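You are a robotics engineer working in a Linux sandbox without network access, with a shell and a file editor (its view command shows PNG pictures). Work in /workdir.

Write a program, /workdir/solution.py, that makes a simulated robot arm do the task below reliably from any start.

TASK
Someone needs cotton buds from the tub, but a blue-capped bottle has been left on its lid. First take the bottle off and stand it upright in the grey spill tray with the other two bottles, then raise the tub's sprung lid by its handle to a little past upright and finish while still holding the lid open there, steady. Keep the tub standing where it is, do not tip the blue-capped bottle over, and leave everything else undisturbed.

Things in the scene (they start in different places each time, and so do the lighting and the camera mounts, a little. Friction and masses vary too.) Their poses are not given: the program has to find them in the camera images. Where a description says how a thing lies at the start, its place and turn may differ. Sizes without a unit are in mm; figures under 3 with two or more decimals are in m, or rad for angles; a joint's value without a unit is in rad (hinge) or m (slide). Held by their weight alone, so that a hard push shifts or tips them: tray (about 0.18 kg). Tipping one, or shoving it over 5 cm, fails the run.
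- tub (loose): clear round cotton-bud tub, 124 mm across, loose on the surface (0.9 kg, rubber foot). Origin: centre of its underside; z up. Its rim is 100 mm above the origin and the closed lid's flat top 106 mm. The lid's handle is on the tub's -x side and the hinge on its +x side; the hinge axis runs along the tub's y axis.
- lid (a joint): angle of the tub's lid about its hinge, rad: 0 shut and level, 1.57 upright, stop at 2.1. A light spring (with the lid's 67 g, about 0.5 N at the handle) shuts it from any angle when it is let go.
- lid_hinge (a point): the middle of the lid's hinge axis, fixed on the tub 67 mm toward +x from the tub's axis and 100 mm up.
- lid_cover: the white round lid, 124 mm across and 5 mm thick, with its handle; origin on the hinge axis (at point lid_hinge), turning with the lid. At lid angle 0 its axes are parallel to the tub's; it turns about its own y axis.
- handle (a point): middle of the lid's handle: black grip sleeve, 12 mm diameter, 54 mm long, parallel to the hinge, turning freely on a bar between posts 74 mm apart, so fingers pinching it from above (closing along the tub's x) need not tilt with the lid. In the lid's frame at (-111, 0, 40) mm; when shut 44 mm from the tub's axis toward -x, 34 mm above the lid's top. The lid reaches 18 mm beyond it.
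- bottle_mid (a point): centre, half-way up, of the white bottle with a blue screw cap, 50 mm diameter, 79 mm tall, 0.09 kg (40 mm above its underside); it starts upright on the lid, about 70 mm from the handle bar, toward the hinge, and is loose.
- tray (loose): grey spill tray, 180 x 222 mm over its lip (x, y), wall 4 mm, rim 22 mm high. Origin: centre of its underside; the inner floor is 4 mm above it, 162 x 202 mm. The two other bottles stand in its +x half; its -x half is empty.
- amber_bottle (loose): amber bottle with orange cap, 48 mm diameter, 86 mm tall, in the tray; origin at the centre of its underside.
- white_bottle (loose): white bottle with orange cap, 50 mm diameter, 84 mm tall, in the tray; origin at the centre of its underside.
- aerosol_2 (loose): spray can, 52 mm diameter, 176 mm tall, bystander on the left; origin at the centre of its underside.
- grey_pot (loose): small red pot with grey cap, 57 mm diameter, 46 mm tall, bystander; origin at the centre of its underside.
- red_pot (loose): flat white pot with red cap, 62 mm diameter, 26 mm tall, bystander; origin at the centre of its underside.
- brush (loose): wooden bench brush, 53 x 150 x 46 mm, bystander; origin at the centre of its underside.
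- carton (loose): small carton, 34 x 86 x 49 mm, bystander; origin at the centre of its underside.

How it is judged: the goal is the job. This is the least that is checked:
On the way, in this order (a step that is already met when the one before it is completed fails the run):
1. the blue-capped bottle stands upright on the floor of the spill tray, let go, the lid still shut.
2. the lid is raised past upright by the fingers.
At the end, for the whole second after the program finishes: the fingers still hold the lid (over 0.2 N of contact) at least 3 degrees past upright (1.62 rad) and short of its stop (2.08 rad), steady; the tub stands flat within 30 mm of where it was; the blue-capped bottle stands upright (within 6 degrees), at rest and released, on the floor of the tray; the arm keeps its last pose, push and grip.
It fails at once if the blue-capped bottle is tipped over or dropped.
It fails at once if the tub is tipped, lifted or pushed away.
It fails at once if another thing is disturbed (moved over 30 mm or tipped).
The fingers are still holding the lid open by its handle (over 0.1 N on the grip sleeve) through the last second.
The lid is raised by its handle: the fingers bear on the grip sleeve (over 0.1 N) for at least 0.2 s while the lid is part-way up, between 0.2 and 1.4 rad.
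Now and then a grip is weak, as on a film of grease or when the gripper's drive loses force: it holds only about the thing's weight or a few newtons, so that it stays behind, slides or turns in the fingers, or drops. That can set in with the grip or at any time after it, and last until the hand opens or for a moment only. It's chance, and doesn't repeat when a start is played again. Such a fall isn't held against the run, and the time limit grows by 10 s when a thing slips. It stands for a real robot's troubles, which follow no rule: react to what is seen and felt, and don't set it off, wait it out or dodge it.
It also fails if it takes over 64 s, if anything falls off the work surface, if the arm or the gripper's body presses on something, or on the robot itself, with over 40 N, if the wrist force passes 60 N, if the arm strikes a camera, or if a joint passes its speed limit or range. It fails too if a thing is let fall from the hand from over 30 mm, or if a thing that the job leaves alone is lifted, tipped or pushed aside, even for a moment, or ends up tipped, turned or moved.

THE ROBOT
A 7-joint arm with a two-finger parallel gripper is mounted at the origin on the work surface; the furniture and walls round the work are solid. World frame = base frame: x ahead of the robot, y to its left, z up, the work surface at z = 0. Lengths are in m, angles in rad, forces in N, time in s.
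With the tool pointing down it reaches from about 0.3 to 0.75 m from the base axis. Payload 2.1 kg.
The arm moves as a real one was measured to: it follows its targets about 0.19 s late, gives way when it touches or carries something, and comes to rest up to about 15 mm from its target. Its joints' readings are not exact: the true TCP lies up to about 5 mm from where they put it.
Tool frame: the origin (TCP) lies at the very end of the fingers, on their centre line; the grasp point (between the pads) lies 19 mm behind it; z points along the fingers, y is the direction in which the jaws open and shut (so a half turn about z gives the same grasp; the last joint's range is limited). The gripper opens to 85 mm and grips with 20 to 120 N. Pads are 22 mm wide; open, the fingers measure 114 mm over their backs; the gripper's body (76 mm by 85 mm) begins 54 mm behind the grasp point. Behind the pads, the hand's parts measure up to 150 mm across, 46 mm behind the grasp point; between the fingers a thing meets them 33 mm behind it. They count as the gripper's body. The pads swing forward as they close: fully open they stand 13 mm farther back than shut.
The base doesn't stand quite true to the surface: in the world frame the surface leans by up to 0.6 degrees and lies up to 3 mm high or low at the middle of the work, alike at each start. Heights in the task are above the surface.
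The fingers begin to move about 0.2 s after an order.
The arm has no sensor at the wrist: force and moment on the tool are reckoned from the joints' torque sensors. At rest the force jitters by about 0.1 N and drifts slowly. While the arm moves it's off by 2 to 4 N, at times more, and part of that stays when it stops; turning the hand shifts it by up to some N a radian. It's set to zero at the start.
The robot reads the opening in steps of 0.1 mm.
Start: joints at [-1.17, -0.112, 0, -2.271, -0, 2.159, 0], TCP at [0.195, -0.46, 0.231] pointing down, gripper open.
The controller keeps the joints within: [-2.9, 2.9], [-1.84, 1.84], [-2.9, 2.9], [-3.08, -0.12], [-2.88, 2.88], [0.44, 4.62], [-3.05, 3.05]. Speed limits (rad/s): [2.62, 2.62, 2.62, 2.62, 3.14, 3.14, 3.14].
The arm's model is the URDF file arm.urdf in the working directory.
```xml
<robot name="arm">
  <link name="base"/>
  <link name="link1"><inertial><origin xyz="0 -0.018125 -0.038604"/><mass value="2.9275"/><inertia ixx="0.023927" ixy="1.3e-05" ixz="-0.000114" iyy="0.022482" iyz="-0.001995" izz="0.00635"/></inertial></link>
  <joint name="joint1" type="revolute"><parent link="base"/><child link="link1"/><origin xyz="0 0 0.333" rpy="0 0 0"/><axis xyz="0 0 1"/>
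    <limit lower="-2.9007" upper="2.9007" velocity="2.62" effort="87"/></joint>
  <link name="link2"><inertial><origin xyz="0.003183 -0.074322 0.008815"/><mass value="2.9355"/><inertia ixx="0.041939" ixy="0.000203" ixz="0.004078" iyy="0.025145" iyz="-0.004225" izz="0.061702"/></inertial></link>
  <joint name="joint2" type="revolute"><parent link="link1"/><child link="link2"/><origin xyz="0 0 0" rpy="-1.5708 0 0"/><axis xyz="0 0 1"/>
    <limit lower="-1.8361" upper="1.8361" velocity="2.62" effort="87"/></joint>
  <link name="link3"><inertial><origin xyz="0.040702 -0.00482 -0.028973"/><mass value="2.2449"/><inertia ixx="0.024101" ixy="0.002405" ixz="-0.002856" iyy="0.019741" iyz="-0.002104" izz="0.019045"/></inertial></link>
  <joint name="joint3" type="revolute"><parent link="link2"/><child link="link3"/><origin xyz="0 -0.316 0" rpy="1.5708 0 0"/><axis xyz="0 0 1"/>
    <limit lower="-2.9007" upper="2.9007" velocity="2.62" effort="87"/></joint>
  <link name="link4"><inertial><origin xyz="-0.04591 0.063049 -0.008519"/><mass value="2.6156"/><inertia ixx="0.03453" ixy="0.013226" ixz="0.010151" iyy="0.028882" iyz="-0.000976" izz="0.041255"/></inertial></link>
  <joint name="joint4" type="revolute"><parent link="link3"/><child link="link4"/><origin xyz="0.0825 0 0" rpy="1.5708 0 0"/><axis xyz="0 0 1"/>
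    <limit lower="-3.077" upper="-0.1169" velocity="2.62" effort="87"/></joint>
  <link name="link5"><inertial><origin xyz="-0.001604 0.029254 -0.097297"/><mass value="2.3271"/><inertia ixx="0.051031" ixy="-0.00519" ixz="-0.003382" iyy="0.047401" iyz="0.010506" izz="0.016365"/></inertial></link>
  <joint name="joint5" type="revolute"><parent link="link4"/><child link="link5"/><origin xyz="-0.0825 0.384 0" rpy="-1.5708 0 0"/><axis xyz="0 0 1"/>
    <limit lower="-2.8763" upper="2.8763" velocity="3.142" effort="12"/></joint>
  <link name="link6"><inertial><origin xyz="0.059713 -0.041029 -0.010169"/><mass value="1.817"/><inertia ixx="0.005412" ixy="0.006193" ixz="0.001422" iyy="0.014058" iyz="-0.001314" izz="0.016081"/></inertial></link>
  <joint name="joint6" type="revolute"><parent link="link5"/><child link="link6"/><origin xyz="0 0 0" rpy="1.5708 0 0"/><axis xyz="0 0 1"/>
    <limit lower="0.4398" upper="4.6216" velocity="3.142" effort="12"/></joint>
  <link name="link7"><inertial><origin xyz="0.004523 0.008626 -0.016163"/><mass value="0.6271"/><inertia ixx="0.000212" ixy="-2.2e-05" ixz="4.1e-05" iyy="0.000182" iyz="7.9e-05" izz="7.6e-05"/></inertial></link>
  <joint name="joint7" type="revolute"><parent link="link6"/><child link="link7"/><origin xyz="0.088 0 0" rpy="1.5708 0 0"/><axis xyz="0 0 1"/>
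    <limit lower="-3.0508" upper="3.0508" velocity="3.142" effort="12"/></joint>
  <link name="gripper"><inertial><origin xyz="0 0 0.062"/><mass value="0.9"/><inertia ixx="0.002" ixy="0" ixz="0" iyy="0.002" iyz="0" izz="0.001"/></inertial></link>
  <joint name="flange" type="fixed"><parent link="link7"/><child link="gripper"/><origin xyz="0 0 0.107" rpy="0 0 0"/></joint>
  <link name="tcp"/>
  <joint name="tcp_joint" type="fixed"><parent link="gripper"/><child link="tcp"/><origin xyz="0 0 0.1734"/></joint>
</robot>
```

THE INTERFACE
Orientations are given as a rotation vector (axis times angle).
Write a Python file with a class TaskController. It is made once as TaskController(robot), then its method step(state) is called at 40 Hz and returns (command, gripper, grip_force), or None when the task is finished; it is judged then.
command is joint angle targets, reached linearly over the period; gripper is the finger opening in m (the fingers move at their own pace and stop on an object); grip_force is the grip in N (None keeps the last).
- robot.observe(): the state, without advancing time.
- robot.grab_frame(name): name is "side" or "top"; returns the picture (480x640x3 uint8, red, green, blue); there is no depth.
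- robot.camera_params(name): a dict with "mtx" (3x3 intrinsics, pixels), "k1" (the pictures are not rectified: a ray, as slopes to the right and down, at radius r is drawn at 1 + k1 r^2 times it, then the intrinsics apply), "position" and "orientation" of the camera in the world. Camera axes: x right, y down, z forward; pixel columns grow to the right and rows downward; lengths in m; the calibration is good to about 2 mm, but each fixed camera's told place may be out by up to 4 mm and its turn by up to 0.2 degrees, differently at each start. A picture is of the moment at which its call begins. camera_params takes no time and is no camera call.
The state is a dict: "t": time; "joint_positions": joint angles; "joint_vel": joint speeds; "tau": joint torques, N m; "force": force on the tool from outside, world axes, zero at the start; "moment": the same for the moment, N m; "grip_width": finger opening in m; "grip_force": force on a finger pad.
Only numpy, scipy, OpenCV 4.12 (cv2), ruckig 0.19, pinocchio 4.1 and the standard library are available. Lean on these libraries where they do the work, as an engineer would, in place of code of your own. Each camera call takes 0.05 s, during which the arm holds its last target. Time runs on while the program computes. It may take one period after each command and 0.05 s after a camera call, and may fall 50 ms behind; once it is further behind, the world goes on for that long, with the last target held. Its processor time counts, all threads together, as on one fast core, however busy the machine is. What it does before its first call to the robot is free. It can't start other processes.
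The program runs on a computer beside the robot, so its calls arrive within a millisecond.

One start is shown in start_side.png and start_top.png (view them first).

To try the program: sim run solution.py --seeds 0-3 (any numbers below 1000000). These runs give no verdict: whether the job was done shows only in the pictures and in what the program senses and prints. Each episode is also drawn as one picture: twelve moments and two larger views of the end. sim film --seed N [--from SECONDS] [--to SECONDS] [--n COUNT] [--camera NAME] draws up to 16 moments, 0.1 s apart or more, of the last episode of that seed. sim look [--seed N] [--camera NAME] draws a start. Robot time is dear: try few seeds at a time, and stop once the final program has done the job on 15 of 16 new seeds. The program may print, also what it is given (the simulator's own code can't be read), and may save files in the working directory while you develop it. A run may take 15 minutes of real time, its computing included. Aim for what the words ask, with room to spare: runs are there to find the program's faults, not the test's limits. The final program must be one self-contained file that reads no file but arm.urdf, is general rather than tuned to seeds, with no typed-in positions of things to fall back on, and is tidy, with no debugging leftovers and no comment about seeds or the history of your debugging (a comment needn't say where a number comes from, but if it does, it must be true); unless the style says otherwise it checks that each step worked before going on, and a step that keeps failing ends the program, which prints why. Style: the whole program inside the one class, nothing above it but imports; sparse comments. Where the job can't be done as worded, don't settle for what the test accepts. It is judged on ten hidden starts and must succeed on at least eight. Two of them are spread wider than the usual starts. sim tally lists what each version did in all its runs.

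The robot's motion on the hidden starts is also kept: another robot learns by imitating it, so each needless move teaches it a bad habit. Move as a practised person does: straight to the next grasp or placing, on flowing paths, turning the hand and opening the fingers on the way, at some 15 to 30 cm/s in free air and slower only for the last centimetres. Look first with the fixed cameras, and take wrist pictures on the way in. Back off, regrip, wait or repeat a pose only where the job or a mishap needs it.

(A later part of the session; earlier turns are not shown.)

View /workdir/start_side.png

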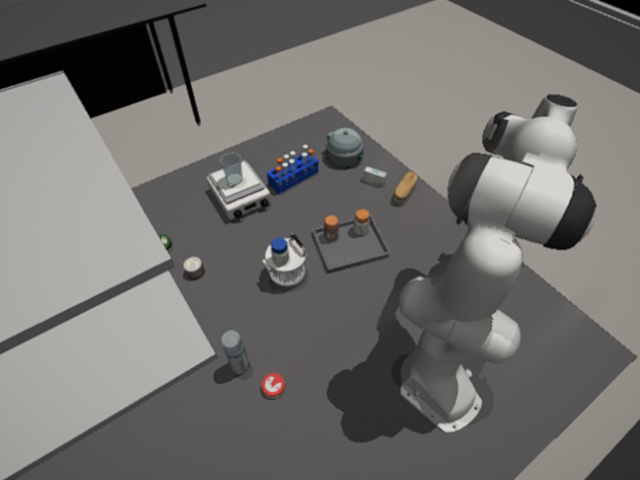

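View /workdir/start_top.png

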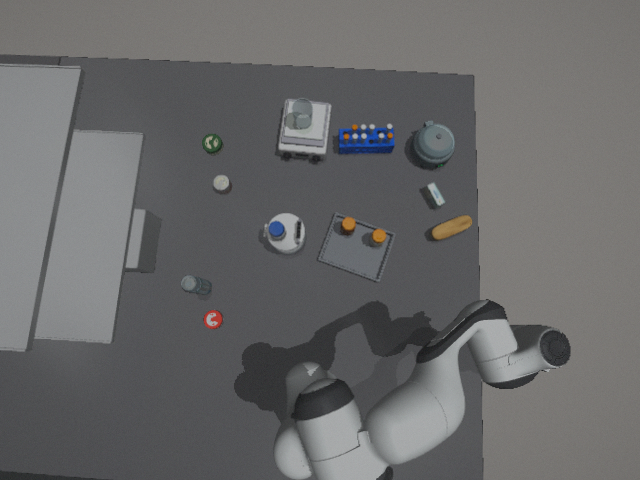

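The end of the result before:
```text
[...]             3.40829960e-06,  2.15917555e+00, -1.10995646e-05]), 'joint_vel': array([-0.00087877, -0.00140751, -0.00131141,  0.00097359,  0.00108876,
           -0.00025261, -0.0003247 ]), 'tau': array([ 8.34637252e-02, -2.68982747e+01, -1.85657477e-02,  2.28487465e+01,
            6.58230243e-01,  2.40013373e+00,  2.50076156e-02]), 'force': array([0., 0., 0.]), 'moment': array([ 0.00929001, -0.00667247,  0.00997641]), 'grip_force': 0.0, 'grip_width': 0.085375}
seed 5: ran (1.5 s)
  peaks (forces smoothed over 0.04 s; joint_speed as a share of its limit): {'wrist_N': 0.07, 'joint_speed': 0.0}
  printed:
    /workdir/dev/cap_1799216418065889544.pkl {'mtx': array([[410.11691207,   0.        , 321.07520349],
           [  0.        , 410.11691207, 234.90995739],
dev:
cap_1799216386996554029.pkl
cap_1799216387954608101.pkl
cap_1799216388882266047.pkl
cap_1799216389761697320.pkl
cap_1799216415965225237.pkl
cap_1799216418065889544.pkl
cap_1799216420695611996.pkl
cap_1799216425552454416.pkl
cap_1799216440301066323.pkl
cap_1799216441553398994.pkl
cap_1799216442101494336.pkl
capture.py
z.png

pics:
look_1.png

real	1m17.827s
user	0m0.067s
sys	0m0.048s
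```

```bash
cd /workdir; sleep 15; ls dev; python3 -c "
import cv2,glob,pickle,numpy as np
fs=sorted(glob.glob('dev/cap_*.pkl'))
for cam in ('top','side'):
  T=[pickle.load(open(f,'rb'))[cam][0][0][60:400,120:520,::-1] for f in fs]
  while len(T)%4: T.append(T[0]*0)
  cv2.imwrite('dev/all_%s.png'%cam,np.vstack([np.hstack(T[i:i+4]) for i in range(0,len(T),4)]))
"
```

View /workdir/dev/all_top.png

View /workdir/dev/all_side.png

```text
cap_1799216386996554029.pkl
cap_1799216387954608101.pkl
cap_1799216388882266047.pkl
cap_1799216389761697320.pkl
cap_1799216415965225237.pkl
cap_1799216418065889544.pkl
cap_1799216420695611996.pkl
cap_1799216425552454416.pkl
cap_1799216440301066323.pkl
cap_1799216441553398994.pkl
cap_1799216442101494336.pkl
cap_1799216445699585029.pkl
capture.py
z.png
```

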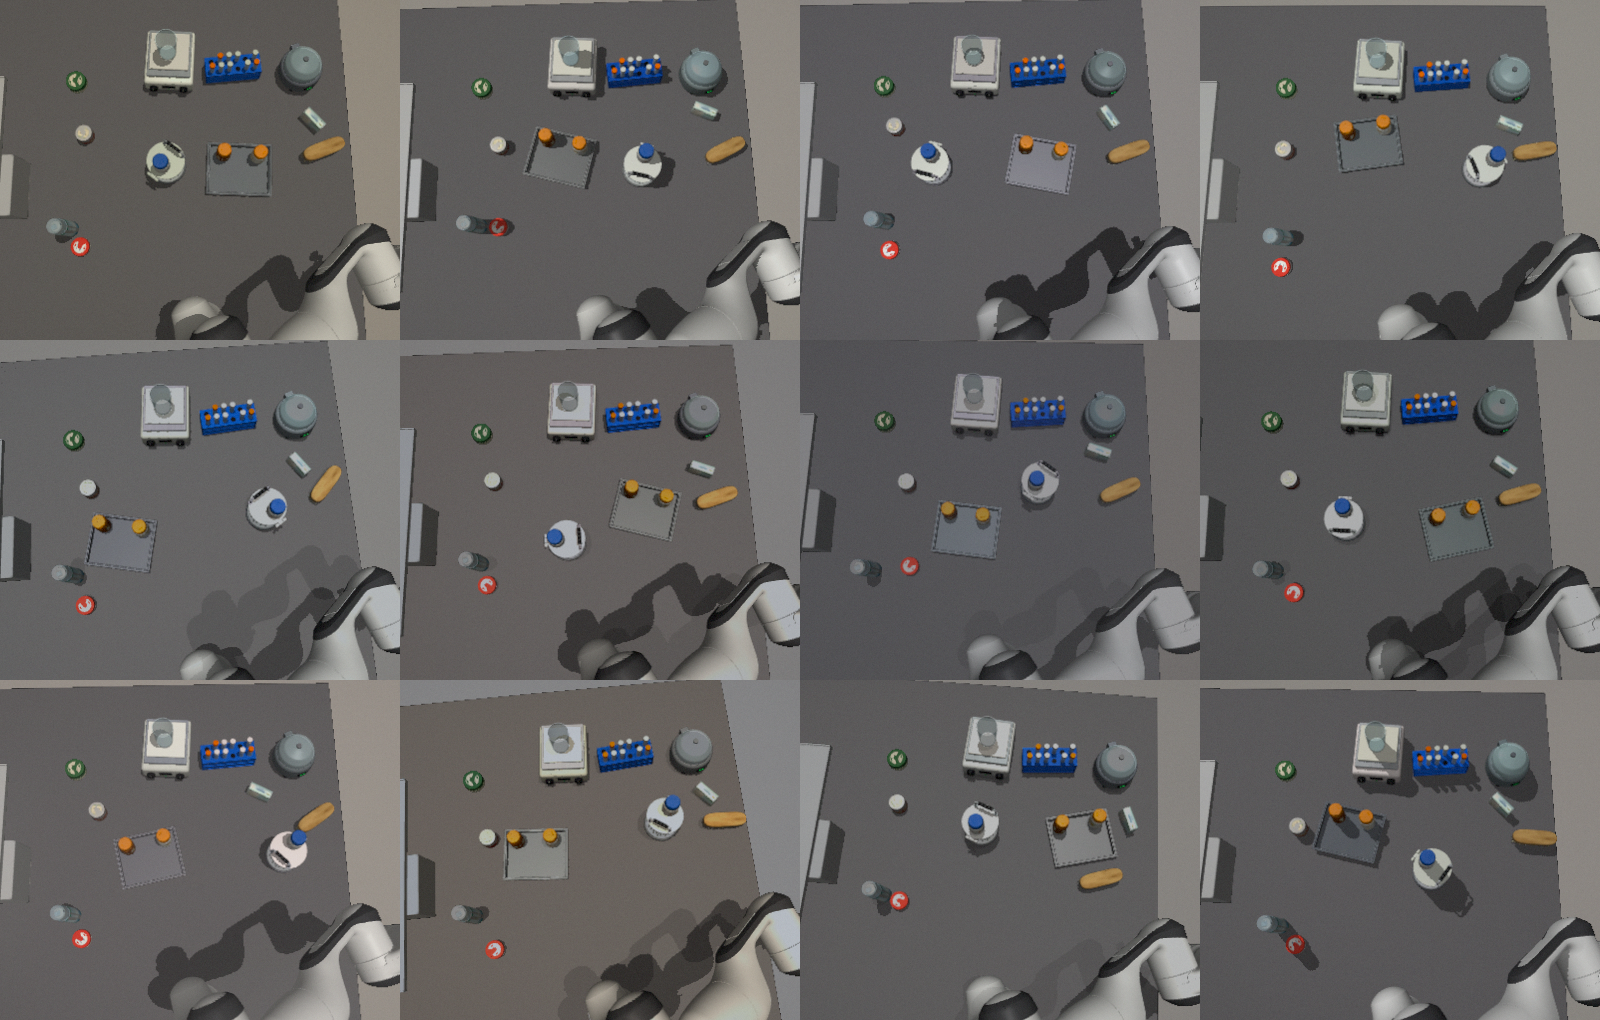

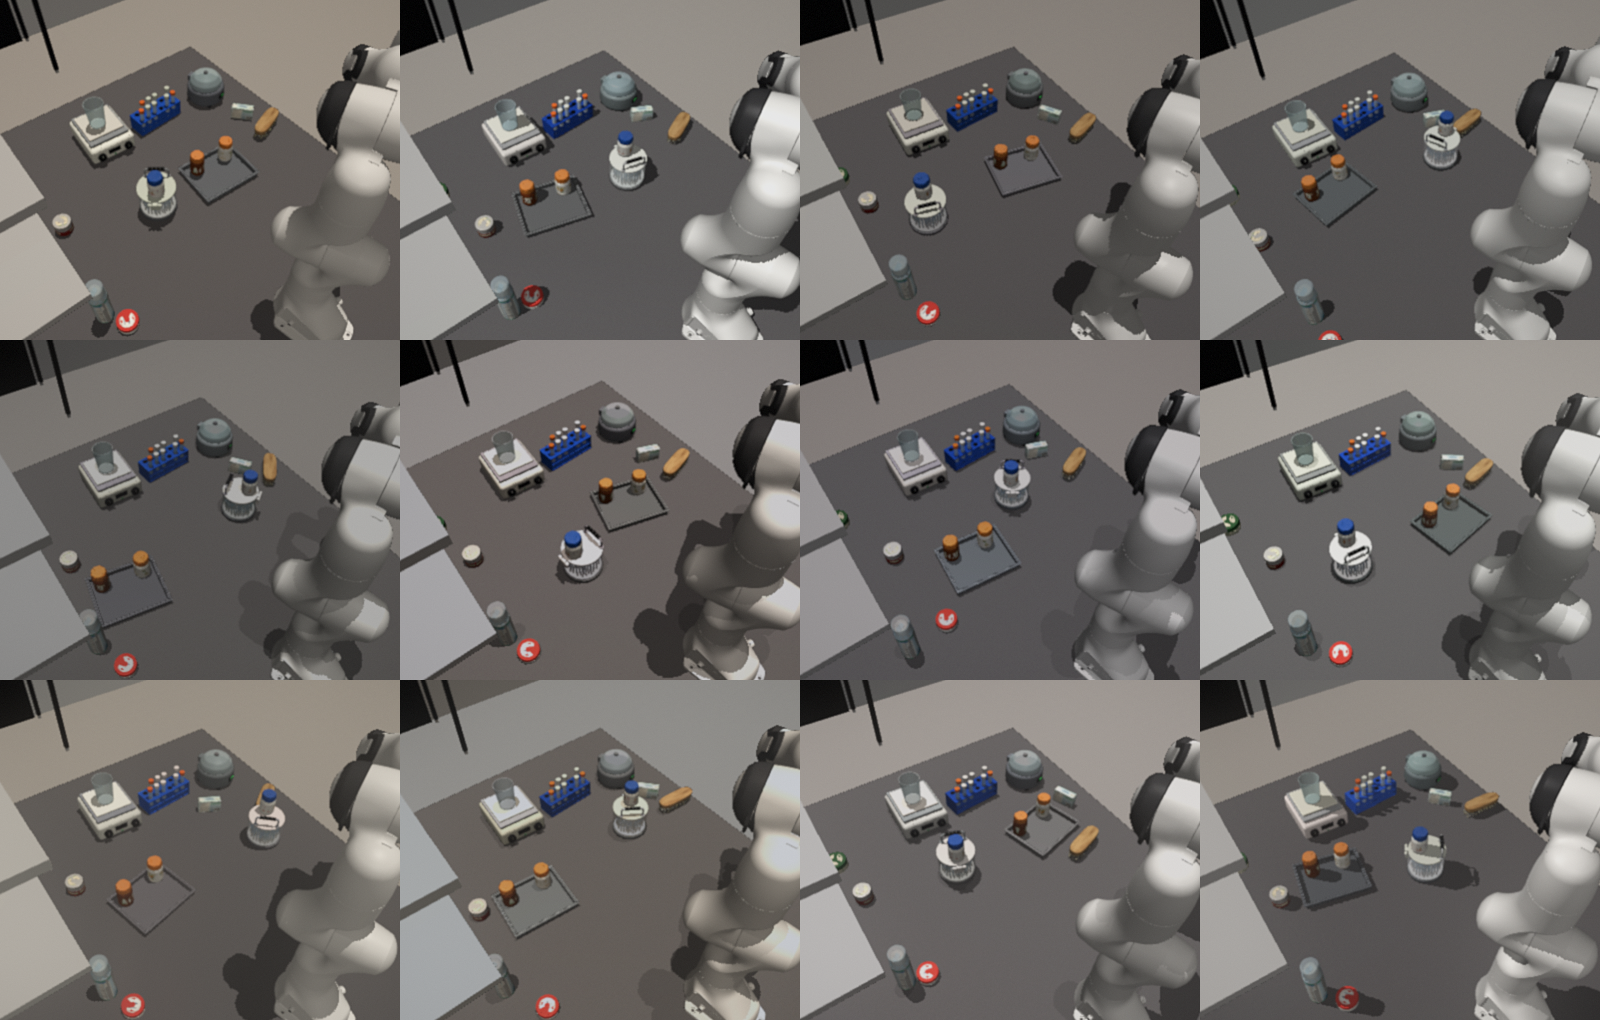

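```bash
cd /workdir; cat > dev/v0.py <<'E'
import cv2,glob,pickle,numpy as np
from scipy.spatial.transform import Rotation as R
def proj(c,P):
    q=(P-c['position'])@R.from_rotvec(c['orientation']).as_matrix()
    s=q[...,:2]/q[...,2:]; s=s*(1+c['k1']*(s**2).sum(-1,keepdims=True))
    return s*np.diag(c['mtx'])[:2]+c['mtx'][:2,2]
def ortho(img,c,ctr,z,half,res):
    g=np.arange(-half,half,res); X,Y=np.meshgrid(ctr[0]-g,ctr[1]-g,indexing='ij')
    uv=proj(c,np.stack([X,Y,X*0+z],-1)).astype(np.float32)
    return cv2.remap(img,uv,None,cv2.INTER_CUBIC)
if __name__=='__main__':
  rows=[];rows2=[]
  for f in sorted(glob.glob('dev/cap_*.pkl')):
    d=pickle.load(open(f,'rb'))
    o=[ortho(d[n][0][0],d[n][1],(.5,0),.185,.45,.002) for n in ('top','side')]
    m=[((x[...,2].astype(int)-x[...,0])>35).astype(np.float32) for x in o]
    k=cv2.blur(m[0]*m[1],(15,15)); i,j=np.unravel_index(k.argmax(),k.shape); c=(.95-i*.002,.45-j*.002)
    print(c)
    rows.append(np.hstack([ortho(d[n][0][0],d[n][1],c,.106,.13,.001) for n in ('top','side')]))
    hs=cv2.cvtColor(d['top'][0][0],cv2.COLOR_RGB2HSV)
  cv2.imwrite('dev/z.png',np.vstack([np.hstack(rows[i:i+3]) for i in range(0,12,3)])[...,::-1])
E
python3 dev/v0.py
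```

View /workdir/dev/z.png

```text
(np.float64(0.504), np.float64(0.126))
(np.float64(0.5459999999999999), np.float64(-0.12799999999999995))
(np.float64(0.5519999999999999), np.float64(0.242))
(np.float64(0.5479999999999999), np.float64(-0.26799999999999996))
(np.float64(0.506), np.float64(-0.23200000000000004))
(np.float64(0.4179999999999999), np.float64(0.15600000000000003))
(np.float64(0.59), np.float64(-0.10600000000000004))
(np.float64(0.49799999999999994), np.float64(0.172))
(np.float64(0.52), np.float64(-0.31))
(np.float64(0.6299999999999999), np.float64(-0.24000000000000005))
(np.float64(0.574), np.float64(0.118))
(np.float64(0.48599999999999993), np.float64(-0.062))
```

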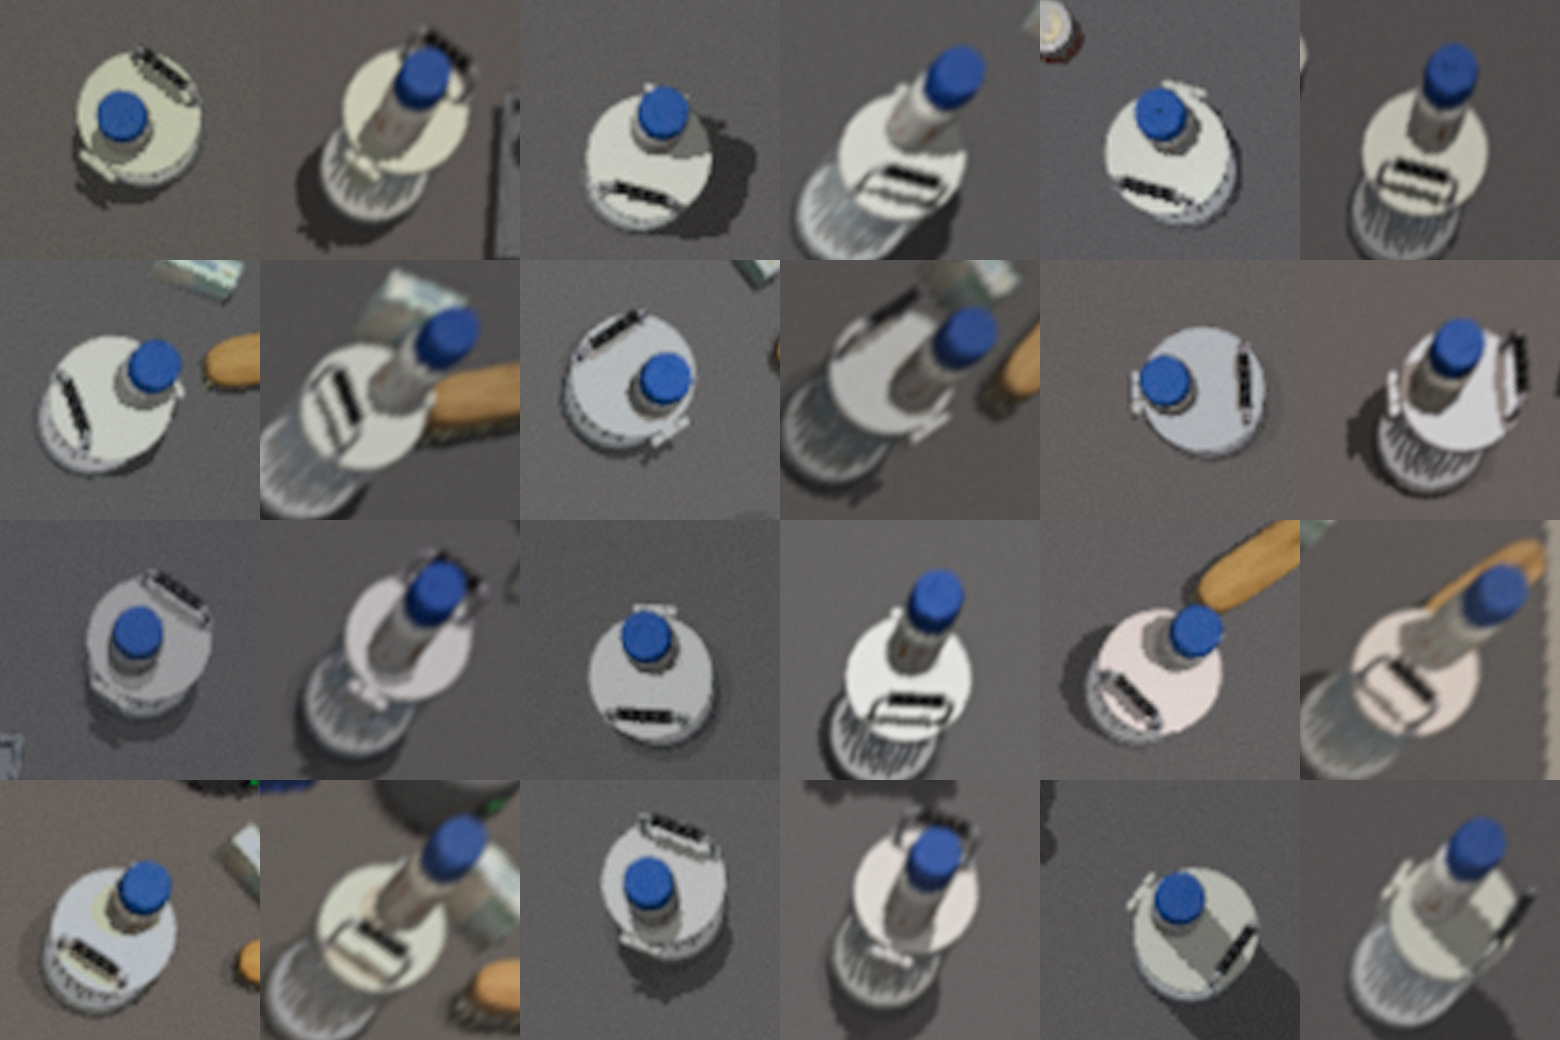

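```bash
cd /workdir; cat > dev/v1.py <<'E'
import cv2,glob,pickle,numpy as np,time
from scipy.spatial.transform import Rotation
class V:
    LID_R=.062; LID_TOP=.106; CAP_H=.017; BOTTLE_H=.079
    def view(self,img,cam):
        rgb=img.astype(np.float32)
        return dict(rgb=rgb,grey=cv2.cvtColor(rgb,cv2.COLOR_RGB2GRAY),f=np.diag(cam['mtx'])[:2],c=cam['mtx'][:2,2],k1=cam['k1'],p=np.array(cam['position']),R=Rotation.from_rotvec(cam['orientation']).as_matrix())
    @staticmethod
    def project(v,P):
        q=(P-v['p'])@v['R']; s=q[...,:2]/q[...,2:]
        return s*(1+v['k1']*(s[...,:1]**2+s[...,1:]**2))*v['f']+v['c']
    @staticmethod
    def on_plane(v,uv,z):
        d=(uv-v['c'])/v['f']; s=d
        for _ in range(3): s=d/(1+v['k1']*(s*s).sum(-1,keepdims=True))
        r=np.concatenate([s,np.ones_like(s[...,:1])],-1)@v['R'].T
        return (v['p']+r*(z-v['p'][2])/r[...,2:])[...,:2]
    def sample(self,v,poses,pts):
        c,s=np.cos(poses[:,2:]),np.sin(poses[:,2:])
        x=poses[:,:1]+c*pts[:,0]-s*pts[:,1]; y=poses[:,1:2]+s*pts[:,0]+c*pts[:,1]
        uv=self.project(v,np.stack([x,y,np.broadcast_to(pts[:,2],x.shape)],-1))
        return cv2.remap(v['grey'],uv.astype(np.float32),None,cv2.INTER_LINEAR)
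    @staticmethod
    def search(score,pose,*stages):
        for span,n in stages:
            g=np.stack(np.meshgrid(*[np.linspace(-a,a,k) if k>1 else [0] for a,k in zip(span,n)]),-1).reshape(-1,3)+pose
            s=score(g); pose=g[s.argmax()]
        return pose,s.max()
    def caps(self,v,colour,z):
        r,g,b=cv2.split(v['rgb'])
        m=(b-r)/(b+r+20)>.22 if colour=='blue' else ((r-b)/(r+b+20)>.42)&(g>.36*r)&(r>70)
        m=cv2.morphologyEx(m.astype(np.uint8),cv2.MORPH_OPEN,np.ones((3,3),np.uint8))
        n,lab,st,ce=cv2.connectedComponentsWithStats(m)
        out=[]
        for i in range(1,n):
            x,y,w,h,a=st[i]
            if not 40<a<900: continue
            px=np.argwhere(lab[y:y+h,x:x+w]==i)[:,::-1]+[x,y]
            xy=self.on_plane(v,px,z); d=4*np.sqrt(np.linalg.eigvalsh(np.cov(xy.T)))
            out.append((xy.mean(0),d))
        return out
    def lid_score(self,v,poses):
        a=np.linspace(0,2*np.pi,48,endpoint=False)
        ring=lambda r:np.c_[r*np.cos(a),r*np.sin(a),0*a+self.LID_TOP-.001]
        i,o=self.sample(v,poses,ring(self.LID_R-.0025)),self.sample(v,poses,ring(self.LID_R+.0025))
        return np.clip((i-o)/(i+o+10),-.05,.4).mean(1)
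    def sleeve_score(self,v,poses):
        y=np.linspace(-.024,.024,13)
        line=lambda x:np.c_[0*y+x,y,0*y+.140]
        d=lambda x:self.sample(v,poses,line(x))
        mid=(d(-.0465)+d(-.044)+d(-.0415))/3
        return -np.log(mid+15).mean(1)
if __name__=='__main__':
  from v0 import ortho
  s=V();rows=[]
  np.set_printoptions(precision=1,suppress=True)
  for f in sorted(glob.glob('dev/cap_*.pkl')):
    d=pickle.load(open(f,'rb'))
    vs=[s.view(d[n][0][0],d[n][1]) for n in ('top','side')]
    t=time.process_time()
    print(f[-10:])
    for v in vs:
      print(' blue',[(c*1e3,k*1e3) for c,k in s.caps(v,'blue',.177)])
    org=s.caps(vs[0],'orange',.082)
    print(' orange',[(c*1e3,k*1e3) for c,k in org])
    cap=min(s.caps(vs[0],'blue',.177),key=lambda c:abs(c[1]-.047).sum())[0]
    for v in vs:
      p,sc=s.search(lambda g:s.lid_score(v,g),np.r_[cap,0],((.045,.045,0),(31,31,1)),((.003,.003,0),(13,13,1)))
      p2,sc2=s.search(lambda g:s.sleeve_score(v,g),p,((0,0,np.pi),(1,1,361)))
      p3,sc3=s.search(lambda g:s.sleeve_score(v,g)+10*s.lid_score(v,g),p2,((.002,.002,.1),(9,9,21)))
      c,sn=np.cos(p3[2]),np.sin(p3[2])
      print('  lid',p[:2]*1e3,round(sc,3),np.degrees([p2[2],p3[2]]),round(np.exp(-sc2)-15),p3[:2]*1e3,'cap in tub',np.array([[c,sn],[-sn,c]])@(cap-p3[:2])*1e3)
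    print(time.process_time()-t)
    o=sorted(org,key=lambda c:abs(c[1]-.047).sum())[:2]; c=(o[0][0]+o[1][0])/2-[.04,0]
    rows.append(np.hstack([ortho(d[n][0][0],d[n][1],c,.022,.16,.00125) for n in ('top','side')]))
  cv2.imwrite('dev/z.png',cv2.convertScaleAbs(np.vstack([np.hstack(rows[i:i+3]) for i in range(0,12,3)])[...,::-1],alpha=1.6))
E
python3 dev/v1.py | sed 's/array//g'
```

View /workdir/dev/z.png

```text
554029.pkl
 blue [(([502.1, 128.5]), ([45.5, 48.6]))]
 blue [(([504.9, 122.7]), ([44.3, 62.7]))]
 orange [(([557.6, -74.3]), ([46.8, 48.9])), (([ 549. , -194.4]), ([45.7, 49.9]))]
  lid [507.1 120. ] 0.163 [140.  137.7] 105 [509.1 118. ] cap in tub [12.2 -3.1]
  lid [525.1 110. ] 0.171 [142.  142.6] 34 [524.1 110.5] cap in tub [28.4 -0.9]
0.22066635600000017
608101.pkl
 blue [(([ 545.1, -132.4]), ([47. , 50.8]))]
 blue [(([ 545.2, -125.1]), ([49.1, 62.2]))]
 orange [(([633.8, 197.5]), ([46.7, 49.2])), (([602.7,  82.1]), ([46.6, 49. ]))]
  lid [ 520.1 -126.9] 0.182 [-16.  -16.6] 48 [ 519.1 -126.4] cap in tub [26.6  1.7]
  lid [ 519.6 -120.4] 0.177 [-15.  -16.7] 42 [ 519.1 -120.4] cap in tub [28.4 -4. ]
0.2119106369999999
266047.pkl
 blue [(([549.8, 238.9]), ([46. , 52.4]))]
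 blue [(([724.6, -35.9]), ([112.6, 220.3])), (([550.3, 241.8]), ([47.7, 61. ]))]
 orange [(([597.6, -73.5]), ([45.5, 50.4])), (([ 575.4, -189.7]), ([45.9, 48.6]))]
  lid [530.3 245.9] 0.191 [-16.  -14.3] 49 [529.8 246.4] cap in tub [21.2 -2.3]
  lid [529.8 247.9] 0.205 [-15.  -16.7] 34 [529.8 247.9] cap in tub [21.7 -2.9]
0.15714204100000018
697320.pkl
 blue [(([ 553.5, -274.1]), ([46.7, 53.5]))]
 blue [(([712.1, -23.4]), ([112.5, 219.3])), (([ 544.3, -267. ]), ([47.3, 63.6]))]
 orange [(([689.6,  82.8]), ([46.1, 49.9])), (([667.1, 206.9]), ([45.4, 52.2]))]
  lid [ 540.5 -249.1] 0.17 [-70.  -71.1] 49 [ 540.  -248.6] cap in tub [28.5  4.5]
  lid [ 532.  -242.1] 0.159 [-70.  -68.9] 42 [ 532.  -241.6] cap in tub [38.1  8.3]
0.1197487960000001
225237.pkl
 blue [(([ 502.2, -231.9]), ([47.1, 49. ]))]
 blue [(([ 506.5, -231.8]), ([47.1, 63.9]))]
 orange [(([512.8, 332.8]), ([44.2, 46.7])), (([487.9, 204.1]), ([45.4, 47. ]))]
  lid [ 522.2 -214.9] 0.148 [-145.  -147.3] 40 [ 521.7 -215.4] cap in tub [25.3  3.3]
  lid [ 524.2 -212.4] 0.129 [-150.  -147.7] 36 [ 524.2 -213.4] cap in tub [28.5  3.9]
0.15292423700000013
889544.pkl
 blue [(([415.9, 154.2]), ([46. , 47.6]))]
 blue [(([415.7, 155.6]), ([45.8, 56.6]))]
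 orange [(([594.6, -99.6]), ([44. , 46.4])), (([ 557.5, -215.1]), ([44.9, 48.3]))]
  lid [419.4 123.2] 0.183 [93.  90.7] 43 [419.4 123.7] cap in tub [30.5  3.1]
  lid [419.4 126.7] 0.159 [99.  97.9] 42 [419.4 124.7] cap in tub [29.7 -0.6]
0.14136536499999997
611996.pkl
 blue [(([ 586.2, -106.9]), ([47. , 50.3]))]
 blue [(([ 589. , -106.4]), ([47.8, 68.2]))]
 orange [(([496.3, 177. ]), ([31.3, 50.5])), (([485.4,  63.8]), ([41.4, 47. ]))]
  lid [ 590.2 -122.4] 0.133 [-50.  -49.4] 111 [ 591.2 -122.9] cap in tub [-15.4   6.6]
  lid [ 603.7 -124.4] 0.145 [144.  143.4] 48 [ 604.2 -124.4] cap in tub [24.9 -3.3]
0.11297827600000021
454416.pkl
 blue [(([496.4, 168.4]), ([46.4, 49.8]))]
 blue [(([494.1, 171.3]), ([47.8, 61.7]))]
 orange [(([ 507.8, -247.2]), ([45.8, 48.1])), (([ 482.6, -132.8]), ([44.6, 46.9]))]
  lid [471.9 171.4] 0.187 [-1.  -3.9] 32 [471.9 171.9] cap in tub [24.7 -1.8]
  lid [469.9 173.9] 0.197 [-3. -3.] 39 [469.9 174.4] cap in tub [26.8 -4.6]
0.11086786899999979
066323.pkl
 blue [(([ 522.4, -316. ]), ([47. , 51.8]))]
 blue [(([716.3, -20.9]), ([108.8, 219.7])), (([ 520.1, -310.9]), ([44.8, 60.7]))]
 orange [(([562.9, 115.5]), ([46. , 47.1])), (([534.1, 240.8]), ([45.8, 51.9]))]
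  lid [ 499.4 -299.5] 0.19 [-45.  -46.1] 56 [ 498.4 -299. ] cap in tub [28.9  5.5]
  lid [ 497.4 -294.5] 0.143 [-45.  -43.9] 54 [ 497.9 -295. ] cap in tub [32.2  1.8]
0.15365336800000007
398994.pkl
 blue [(([ 628.1, -238.9]), ([46.5, 52.4]))]
 blue [(([725.1, -37.3]), ([106.4, 219.7])), (([ 633.2, -247.3]), ([45.7, 67.8]))]
 orange [(([584.1, 165.7]), ([45.8, 48.2])), (([589.3, 287.1]), ([47. , 49.3]))]
  lid [ 609.1 -223.4] 0.165 [-34.  -35.7] 44 [ 609.1 -223.4] cap in tub [24.5 -1.5]
  lid [ 611.6 -230.4] 0.138 [135.  139.6] 54 [ 612.6 -231.9] cap in tub [-16.3  -4.7]
0.11590232300000025
494336.pkl
 blue [(([579.1, 114. ]), ([45.7, 50.6]))]
 blue [(([717.4, -25.8]), ([106.8, 216.7])), (([569.7, 121.8]), ([44.8, 62.7]))]
 orange [(([ 663.1, -298.4]), ([45.7, 49.1])), (([ 631.6, -171.2]), ([46.3, 48.6]))]
  lid [589.6 103. ] 0.151 [-15.  -16.7] 109 [589.6 102.5] cap in tub [-13.4   8. ]
  lid [593.6 112. ] 0.171 [159.  161.9] 47 [592.6 112. ] cap in tub [13.5  2.3]
0.15778148299999994
585029.pkl
 blue [(([482. , -65.9]), ([46.7, 48.6]))]
 blue [(([725.7, -27.1]), ([113.5, 224.6])), (([494.7, -64.4]), ([46.9, 61.1]))]
 orange [(([658.9, 236.3]), ([45.5, 48.2])), (([637.5, 132.2]), ([45.6, 49.8]))]
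  lid [466.5 -87.9] 0.167 [55.  55.6] 36 [466.5 -87.9] cap in tub [26.9 -0.3]
  lid [479.5 -86.9] 0.096 [56.  57.1] 45 [479.5 -86.9] cap in tub [19.   9.3]
0.16208309600000037
```

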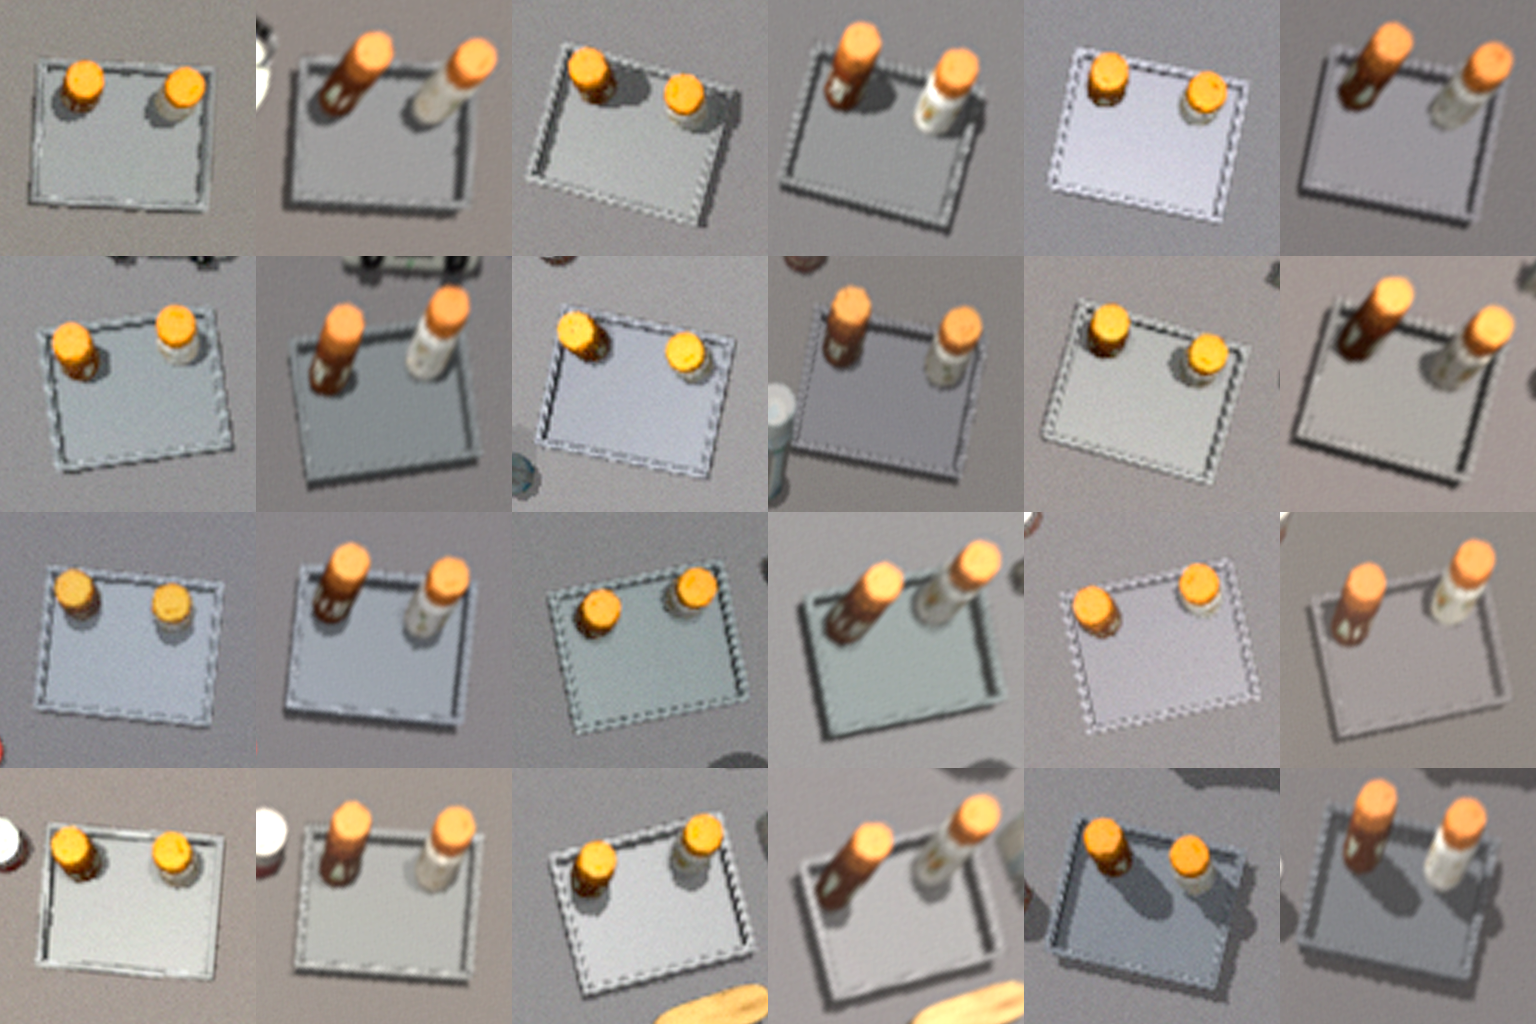

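```bash
cd /workdir; cat > solution.py <<'E'
from collections import deque

import cv2
import numpy as np
import pinocchio as pin
from scipy.spatial.transform import Rotation


class TaskController:
    """Moves the blue-capped bottle from the tub's lid to the tray, then holds the lid open."""

    DT = 0.025
    LAG_STEPS = 8

    LID_RADIUS = 0.062
    LID_TOP = 0.106
    SLEEVE = np.array([-0.044, 0.0, 0.140])  # tub frame, lid shut
    HINGE = np.array([0.067, 0.0, 0.100])
    BOTTLE_HEIGHT = 0.079
    CAP_DIAMETER = 0.047
    CAP_MID = 0.071  # above the bottle's underside
    TRAY_FLOOR = 0.004

    OPEN = 0.085
    BOTTLE_DEPTH = 0.041  # TCP below the bottle's top
    SLEEVE_DEPTH = 0.013  # TCP below the sleeve's axis
    LID_GOAL = 1.78

    class Failure(Exception):
        pass

    def __init__(self, robot):
        cv2.setNumThreads(1)
        self.model = pin.buildModelFromUrdf("arm.urdf")
        self.data = self.model.createData()
        self.tcp = self.model.getFrameId("tcp")
        self.robot = robot
        self.state = robot.observe()
        self.q = np.array(self.state["joint_positions"], float)
        self.pos, rot = self.fk(self.q)
        self.yaw = np.arctan2(rot[1, 0], rot[0, 0])
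        self.tilt = np.zeros(3)
        self.history = deque([self.q] * (self.LAG_STEPS + 1), self.LAG_STEPS + 1)
        self.trim = np.zeros(7)
        self.trim_gain = 2.0
        self.opening, self.squeeze = self.OPEN, 40.0
        self.script = self.job()

    def step(self, state):
        self.state = state
        try:
            return next(self.script, None)
        except self.Failure as failure:
            print(f"Stopped: {failure}")
            return None

    # ---- vision ----

    def view(self, name):
        rgb = self.robot.grab_frame(name)
        cam = self.robot.camera_params(name)
        return {"rgb": rgb, "grey": cv2.cvtColor(rgb, cv2.COLOR_RGB2GRAY).astype(np.float32),
                "f": np.diag(cam["mtx"])[:2], "c": cam["mtx"][:2, 2], "k1": cam["k1"],
                "p": np.array(cam["position"]),
                "R": Rotation.from_rotvec(cam["orientation"]).as_matrix()}

    @staticmethod
    def on_plane(view, pixels, z):
        drawn = slope = (pixels - view["c"]) / view["f"]
        for _ in range(3):
            slope = drawn / (1 + view["k1"] * (slope ** 2).sum(1, keepdims=True))
        rays = np.c_[slope, np.ones(len(slope))] @ view["R"].T
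        return (view["p"] + rays * (z - view["p"][2]) / rays[:, 2:])[:, :2]

    @staticmethod
    def sample(view, poses, x, y, z):
        """Grey levels at a body's points (x, y, z), one row for each trial pose (x, y, yaw)."""
        c, s = np.cos(poses[:, 2:]), np.sin(poses[:, 2:])
        points = np.array(np.broadcast_arrays(x, y, 1.0), np.float32)
        rel = np.c_[poses[:, :2], np.full(len(poses), z)] - view["p"]
        u, v, w = (np.c_[c * a[0] + s * a[1], c * a[1] - s * a[0], rel @ a].astype(np.float32) @ points
                   for a in view["R"].T)
        u, v = u / w, v / w
        gain = 1 + float(view["k1"]) * (u * u + v * v)
        (fx, fy), (cx, cy) = view["f"].tolist(), view["c"].tolist()
        return cv2.remap(view["grey"], u * gain * fx + cx, v * gain * fy + cy, cv2.INTER_LINEAR)

    @staticmethod
    def grid(spans, counts):
        axes = [np.linspace(-a, a, n) for a, n in zip(spans, counts)]
        return np.stack(np.meshgrid(*axes), -1).reshape(-1, 3)

    def best_pose(self, score, poses, *refinements):
        pose = poses[score(poses).argmax()]
        for spans in refinements:
            poses = pose + self.grid(spans, (7, 7, 7))
            pose = poses[score(poses).argmax()]
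        return pose

    def caps(self, view, colour, z):
        """Centres of the cap-sized patches of a colour, on the plane at height z; best first."""
        r, g, b = cv2.split(view["rgb"].astype(np.float32))
        chroma = (b - r) / (b + r + 20)
        mask = chroma > 0.22 if colour == "blue" else (chroma < -0.38) & (g > 0.4 * r) & (r > 70)
        mask = cv2.morphologyEx(mask.astype(np.uint8), cv2.MORPH_OPEN, np.ones((3, 3), np.uint8))
        _, labels, stats, _ = cv2.connectedComponentsWithStats(mask)
        found = []
        for label, (x, y, w, h, area) in enumerate(stats):
            if 40 < area < 900:
                pixels = np.argwhere(labels[y:y + h, x:x + w] == label)[:, ::-1] + (x, y)
                points = self.on_plane(view, pixels, z)
                size = 4 * np.sqrt(np.linalg.eigvalsh(np.cov(points.T)))
                if size[0] > 0.028 and size[1] < 0.075:
                    found.append((np.abs(size - self.CAP_DIAMETER).sum(), points.mean(0)))
        return [centre for _, centre in sorted(found, key=lambda item: item[0])]

    @staticmethod
    def triangulate(sightings, z):
        """The point nearest to each camera's ray that also lies close to the known height."""
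        rows, sides = [np.array([[0, 0, 2.0]])], [[2.0 * z]]
        for view, xy in sightings:
            ray = np.r_[xy, z] - view["p"]
            across = np.eye(3) - np.outer(ray, ray) / (ray @ ray)
            rows.append(across)
            sides.append(across @ view["p"])
        return np.linalg.lstsq(np.vstack(rows), np.concatenate(sides), rcond=None)[0][:2]

    def top_bias(self, top, side, centre, colour, z):
        """What to add to the top camera's places near a cap, given the side camera's sight of it."""
        for other in self.caps(side, colour, z):
            if np.linalg.norm(other - centre) < 0.025:
                return self.triangulate([(top, centre), (side, other)], z) - centre
        return np.zeros(2)

    def tub_score(self, view, poses):
        """Bright lid edge plus dark grip sleeve."""
        angle = np.linspace(0, 2 * np.pi, 40, endpoint=False)
        inner, outer = (self.sample(view, poses, r * np.cos(angle), r * np.sin(angle), self.LID_TOP - 0.001)
                        for r in (self.LID_RADIUS - 0.0025, self.LID_RADIUS + 0.0025))
        edge = np.clip((inner - outer) / (inner + outer + 10), -0.05, 0.25).mean(1)
        x, y = np.meshgrid(self.SLEEVE[0] + np.array([-0.0025, 0.0025]), np.linspace(-0.025, 0.025, 11))
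        sleeve = self.sample(view, poses, x.ravel(), y.ravel(), self.SLEEVE[2])
        return 8 * edge - np.log((sleeve + 15) / (np.median(inner, 1, keepdims=True) + 15)).mean(1)

    def tray_score(self, view, poses):
        """The rim is a thin ridge, brighter than the walls to either side of it."""
        along, one = np.linspace(-0.9, 0.9, 16), np.ones(16)
        x, y = np.r_[along, along, one, -one], np.r_[one, -one, along, along]
        inner, rim, outer = (self.sample(view, poses, x * (0.087 + d), y * (0.108 + d), 0.022)
                             for d in (-0.005, 0.0, 0.005))
        return np.clip((2 * rim - inner - outer) / (rim + 10), -0.15, 0.3).mean(1)

    def find_tub(self, top, cap):
        """Tub pose from the top camera; the bottle stands off-centre on the lid, toward the hinge."""
        dx, dy, yaw = self.grid((0.012, 0.012, np.pi), (7, 7, 61)).T
        dx = dx + 0.026
        c, s = np.cos(yaw), np.sin(yaw)
        poses = np.c_[cap[0] - c * dx + s * dy, cap[1] - s * dx - c * dy, yaw]
        pose = self.best_pose(lambda p: self.tub_score(top, p), poses, (0.004, 0.004, 0.1), (0.0015, 0.0015, 0.03))
        return pose, self.tub_score(top, pose[None])[0]

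    def find_tray(self, top, first, second):
        """Tray pose from the top camera; the two orange-capped bottles stand across its +x half."""
        middle, across = (first + second) / 2, second - first
        poses = []
        for yaw in np.arctan2(across[1], across[0]) + np.array([-np.pi / 2, np.pi / 2]):
            centre = middle - 0.042 * np.array([np.cos(yaw), np.sin(yaw)])
            poses.append(np.r_[centre, yaw] + self.grid((0.018, 0.018, 0.24), (11, 11, 13)))
        pose = self.best_pose(lambda p: self.tray_score(top, p), np.vstack(poses), (0.003, 0.003, 0.03))
        return pose, self.tray_score(top, pose[None])[0]

    def survey(self):
        top, side = self.view("top"), self.view("side")
        z_blue, z_orange = self.LID_TOP + self.CAP_MID, 0.082
        blue, orange = self.caps(top, "blue", z_blue), self.caps(top, "orange", z_orange)
        pairs = [(a, b) for i, a in enumerate(orange) for b in orange[:i] if 0.05 < np.linalg.norm(a - b) < 0.17]
        if not blue or not pairs:
            raise self.Failure("the bottles' caps are not all in sight")
        tub, tub_fit, cap = max(((*self.find_tub(top, cap), cap) for cap in blue), key=lambda fit: fit[1])
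        tray, tray_fit, pair = max(((*self.find_tray(top, *pair), pair) for pair in pairs), key=lambda fit: fit[1])
        self.fits = tub_fit, tray_fit
        bias = self.top_bias(top, side, cap, "blue", z_blue)
        self.bottle = cap + bias
        self.tub = tub + np.r_[bias, 0]
        bias = np.mean([self.top_bias(top, side, centre, "orange", z_orange) for centre in pair], 0)
        self.tray = tray + np.r_[bias, 0]
        self.neighbours = np.array(pair) + bias

    # ---- motion ----

    def fk(self, q):
        pin.framesForwardKinematics(self.model, self.data, q)
        frame = self.data.oMf[self.tcp]
        return frame.translation.copy(), frame.rotation.copy()

    @staticmethod
    def hand_rotation(yaw, tilt):
        return pin.exp3(tilt) @ pin.rpy.rpyToMatrix(np.pi, 0.0, yaw)

    def ik(self, q, pos, rot, iterations=3):
        for _ in range(iterations):
            p, r = self.fk(q)
            error = np.r_[pos - p, pin.log3(rot @ r.T)]
            jac = pin.computeFrameJacobian(self.model, self.data, q, self.tcp, pin.LOCAL_WORLD_ALIGNED)
            inverse = jac.T @ np.linalg.inv(jac @ jac.T + 1e-4 * np.eye(6))
            rest = np.array([0, 0, -0.05 * q[2], 0, 0, 0, 0])
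            q = q + np.clip(inverse @ (error - jac @ rest) + rest, -0.3, 0.3)
            q = np.clip(q, self.model.lowerPositionLimit + 0.05, self.model.upperPositionLimit - 0.05)
        return q

    def command(self):
        """One period's order for the present reference; an integrator trims off the arm's sag."""
        self.trim += self.trim_gain * self.DT * (self.history[1] - self.state["joint_positions"])
        self.trim = np.clip(self.trim, -0.05, 0.05)
        self.q = self.ik(self.q, self.pos, self.hand_rotation(self.yaw, self.tilt))
        self.history.append(self.q)
        return self.q + self.trim, self.opening, self.squeeze

    def hold(self, seconds):
        for _ in range(round(seconds / self.DT)):
            yield self.command()

    @staticmethod
    def ease(u):
        u = np.clip(u, 0, 1)
        return u ** 3 * (10 - 15 * u + 6 * u * u)

    def travel(self, goal, yaw, height):
        """Up to a height, across, and down to the goal, the three overlapping into one curve."""
        start, start_yaw = self.pos.copy(), self.yaw
        up, across, down = height - start[2], np.r_[goal[:2] - start[:2], 0], goal[2] - height
        t_up, t_down = (0.3 + 2.4 * np.sqrt(abs(d)) for d in (up, down))
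        t_across = max(0.6 + np.linalg.norm(across) / 0.27, 0.4 + abs(yaw - start_yaw) / 1.1)
        across_at = 0.5 * t_up if up > 0.02 else 0.0
        down_at = across_at + t_across - 0.35 * t_down
        for t in np.arange(self.DT, down_at + t_down + self.DT, self.DT):
            part = self.ease((t - across_at) / t_across)
            self.pos = start + part * across
            self.pos[2] += up * self.ease(t / t_up) + down * self.ease((t - down_at) / t_down)
            self.yaw = start_yaw + part * (yaw - start_yaw)
            yield self.command()

    @staticmethod
    def nearest_turn(yaw, near):
        return near + (yaw - near + np.pi / 2) % np.pi - np.pi / 2

    @staticmethod
    def to_world(pose, point):
        return np.r_[pose[:2], 0] + pin.rpy.rpyToMatrix(0.0, 0.0, pose[2]) @ point

    # ---- the job ----

    def job(self):
        self.survey()
        print(self.bottle, self.tub, self.tray, self.fits)
        yaw = self.nearest_turn(self.tray[2], 0.0)
        top = self.LID_TOP + self.BOTTLE_HEIGHT
        self.phase = 1
        yield from self.travel(np.r_[self.bottle, top - self.BOTTLE_DEPTH], yaw, top + 0.045)
        self.phase = 2
        yield from self.hold(0.4)
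        self.opening = 0.0
        yield from self.hold(1.0)
        self.phase = 3
        spot = self.to_world(self.tray, [-0.035, 0, self.TRAY_FLOOR + self.BOTTLE_HEIGHT - self.BOTTLE_DEPTH])
        yield from self.travel(spot + [0, 0, 0.02], yaw, 0.21)
        self.phase = 4
        self.trim_gain = 0
        for _ in range(36):
            self.pos[2] -= 0.03 * self.DT
            yield self.command()
        yield from self.hold(0.4)
        self.phase = 5
        self.opening = self.OPEN
        yield from self.hold(0.7)
        self.trim_gain = 2
        self.phase = 6
        yaw = self.nearest_turn(self.tub[2] + np.pi / 2, yaw)
        sleeve = self.to_world(self.tub, self.SLEEVE)
        for i, order in enumerate(self.travel(sleeve - [0, 0, self.SLEEVE_DEPTH], yaw, 0.19)):
            if i == 30:
                self.opening = 0.045
            yield order
        self.phase = 7
        yield from self.hold(0.4)
        self.trim_gain = 0
        self.opening, self.squeeze = 0.0, 20.0
        yield from self.hold(1.2)
        self.phase = 8
        axis = pin.rpy.rpyToMatrix(0.0, 0.0, self.tub[2])[:, 1]
        hinge = self.to_world(self.tub, self.HINGE)
        for u in np.linspace(0, 1, 120):
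            part = self.ease(u)
            self.tilt = axis * 0.25 * part
            self.pos = hinge + pin.exp3(axis * self.LID_GOAL * part) @ (sleeve - hinge) - pin.exp3(self.tilt) @ [0, 0, self.SLEEVE_DEPTH]
            yield self.command()
        self.phase = 9
        yield from self.hold(1.0)
E
cat > dev/mk.py <<'E'
import sys
src=open(sys.argv[1] if len(sys.argv)>1 else 'solution.py').read()
src+='''

import pickle, time, sys
_Base=TaskController
class TaskController(_Base):
    def __init__(s,robot):
        s.log=[]; s.frames=[]; s.phase=0
        super().__init__(robot)
        s.key='%.4f'%robot.camera_params('top')['position'][0]
    def view(s,name):
        v=super().view(name); s.frames.append((s.state['t'],name,v['rgb'],s.robot.camera_params(name))); return v
    def step(s,st):
        try: o=super().step(st)
        except Exception:
            s.dump(); raise
        g=s.script; names=[]
        while g is not None and hasattr(g,'gi_code'):
            names.append(g.gi_code.co_name); g=g.gi_yieldfrom
        s.log.append(dict(st,cmd=None if o is None else np.array(o[0]),op=s.opening,qref=s.q.copy(),pos=s.pos.copy(),phase=s.phase,where='/'.join(names[1:]),trim=s.trim.copy()))
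        if o is None or len(s.log)%200==0: s.dump()
        if o is None: print('log',s.key)
        return o
    def dump(s):
        pickle.dump(dict(log=s.log,frames=s.frames,tub=getattr(s,'tub',None),tray=getattr(s,'tray',None)),open('/workdir/dev/log_%s.pkl'%s.key,'wb'))
'''
open('dev/logged.py','w').write(src)
E
cat > dev/vt.py <<'E'
import sys,glob,pickle,time,numpy as np,cv2
sys.path[:0]=['.','dev']
from solution import TaskController as T
from v0 import proj
np.set_printoptions(precision=1,suppress=True)
class Rb:
    def __init__(s,d): s.d=d
    def observe(s): return s.d['state']
    def grab_frame(s,n): return s.d[n][0][0]
    def camera_params(s,n): return s.d[n][1]
ims=[]
for f in sorted(glob.glob('dev/cap_*.pkl')):
    d=pickle.load(open(f,'rb')); c=T(Rb(d)); t=time.process_time(); c.survey(); t=time.process_time()-t
    loc=lambda p,x:np.array([[np.cos(p[2]),np.sin(p[2])],[-np.sin(p[2]),np.cos(p[2])]])@(x-p[:2])*1e3
    print('%.2f'%t,c.tub*[1e3,1e3,57.3],loc(c.tub,c.bottle),c.tray*[1e3,1e3,57.3],[loc(c.tray,n) for n in c.neighbours],'%.2f %.3f'%getattr(c,'fits',(0,0)))
E
python3 dev/vt.py
```

```text
0.25 [522.3 114.8 140.7] [22.2  3.7] [ 505.5 -130.5   -3. ] [array([ 47.2, -64.3]), array([49.6, 56.1])] 2.24 0.230
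0.25 [ 519.6 -123.1  -15.1] [27.   0.8] [570.9 156.3 -15.7] [array([47.8, 60.3]), array([ 49. , -59.2])] 2.41 0.231
0.26 [529.8 248.  -16.1] [21.7 -1.7] [ 539.7 -126.2  -11.9] [array([46.3, 63.6]), array([ 48.7, -54.3])] 2.49 0.257
0.26 [ 537.5 -246.3  -72. ] [28.7  4.4] [629.6 141.6   8. ] [array([42.9, 63.2]), array([ 47.9, -62.8])] 2.27 0.214
0.28 [ 523.7 -215.  -148.1] [25.4  3.6] [451.2 278.4 -11.5] [array([49.4, 67.9]), array([ 50.7, -63.8])] 2.36 0.198
0.29 [419.1 125.   93. ] [30.   1.6] [ 528.5 -149.9  -15.9] [array([ 46.6, -54.8]), array([50.3, 66.8])] 2.43 0.225
0.28 [ 603.7 -124.4  144.3] [23.8 -5. ] [444.3 121.7  -5.5] [array([50.7, 65.6]), array([ 46. , -51.3])] 1.89 0.243
0.25 [471.2 173.2  -1.6] [24.6 -2.9] [ 447.8 -200.4   11.3] [array([ 49.6, -57.4]), array([47.2, 59.8])] 2.63 0.230
0.25 [ 497.8 -297.2  -46.6] [29.   5.8] [500.7 172.   11.8] [array([46.8, 63.6]), array([ 49.3, -64.5])] 2.41 0.155
0.28 [ 610.4 -226.4  -34.1] [24.2 -2.1] [540.7 223.8  -4.9] [array([42.9, 65.3]), array([ 47.8, -56.2])] 2.37 0.244
0.28 [601.2 107.7 160.6] [26.8 -0.4] [ 596.  -246.6   14.2] [array([ 49.6, -62.5]), array([50.9, 68.2])] 2.15 0.265
0.29 [471.4 -85.8  55.1] [26.7 -0.6] [607.1 196.9 -12.7] [array([ 47.8, -52. ]), array([45.6, 53.7])] 2.44 0.179
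```

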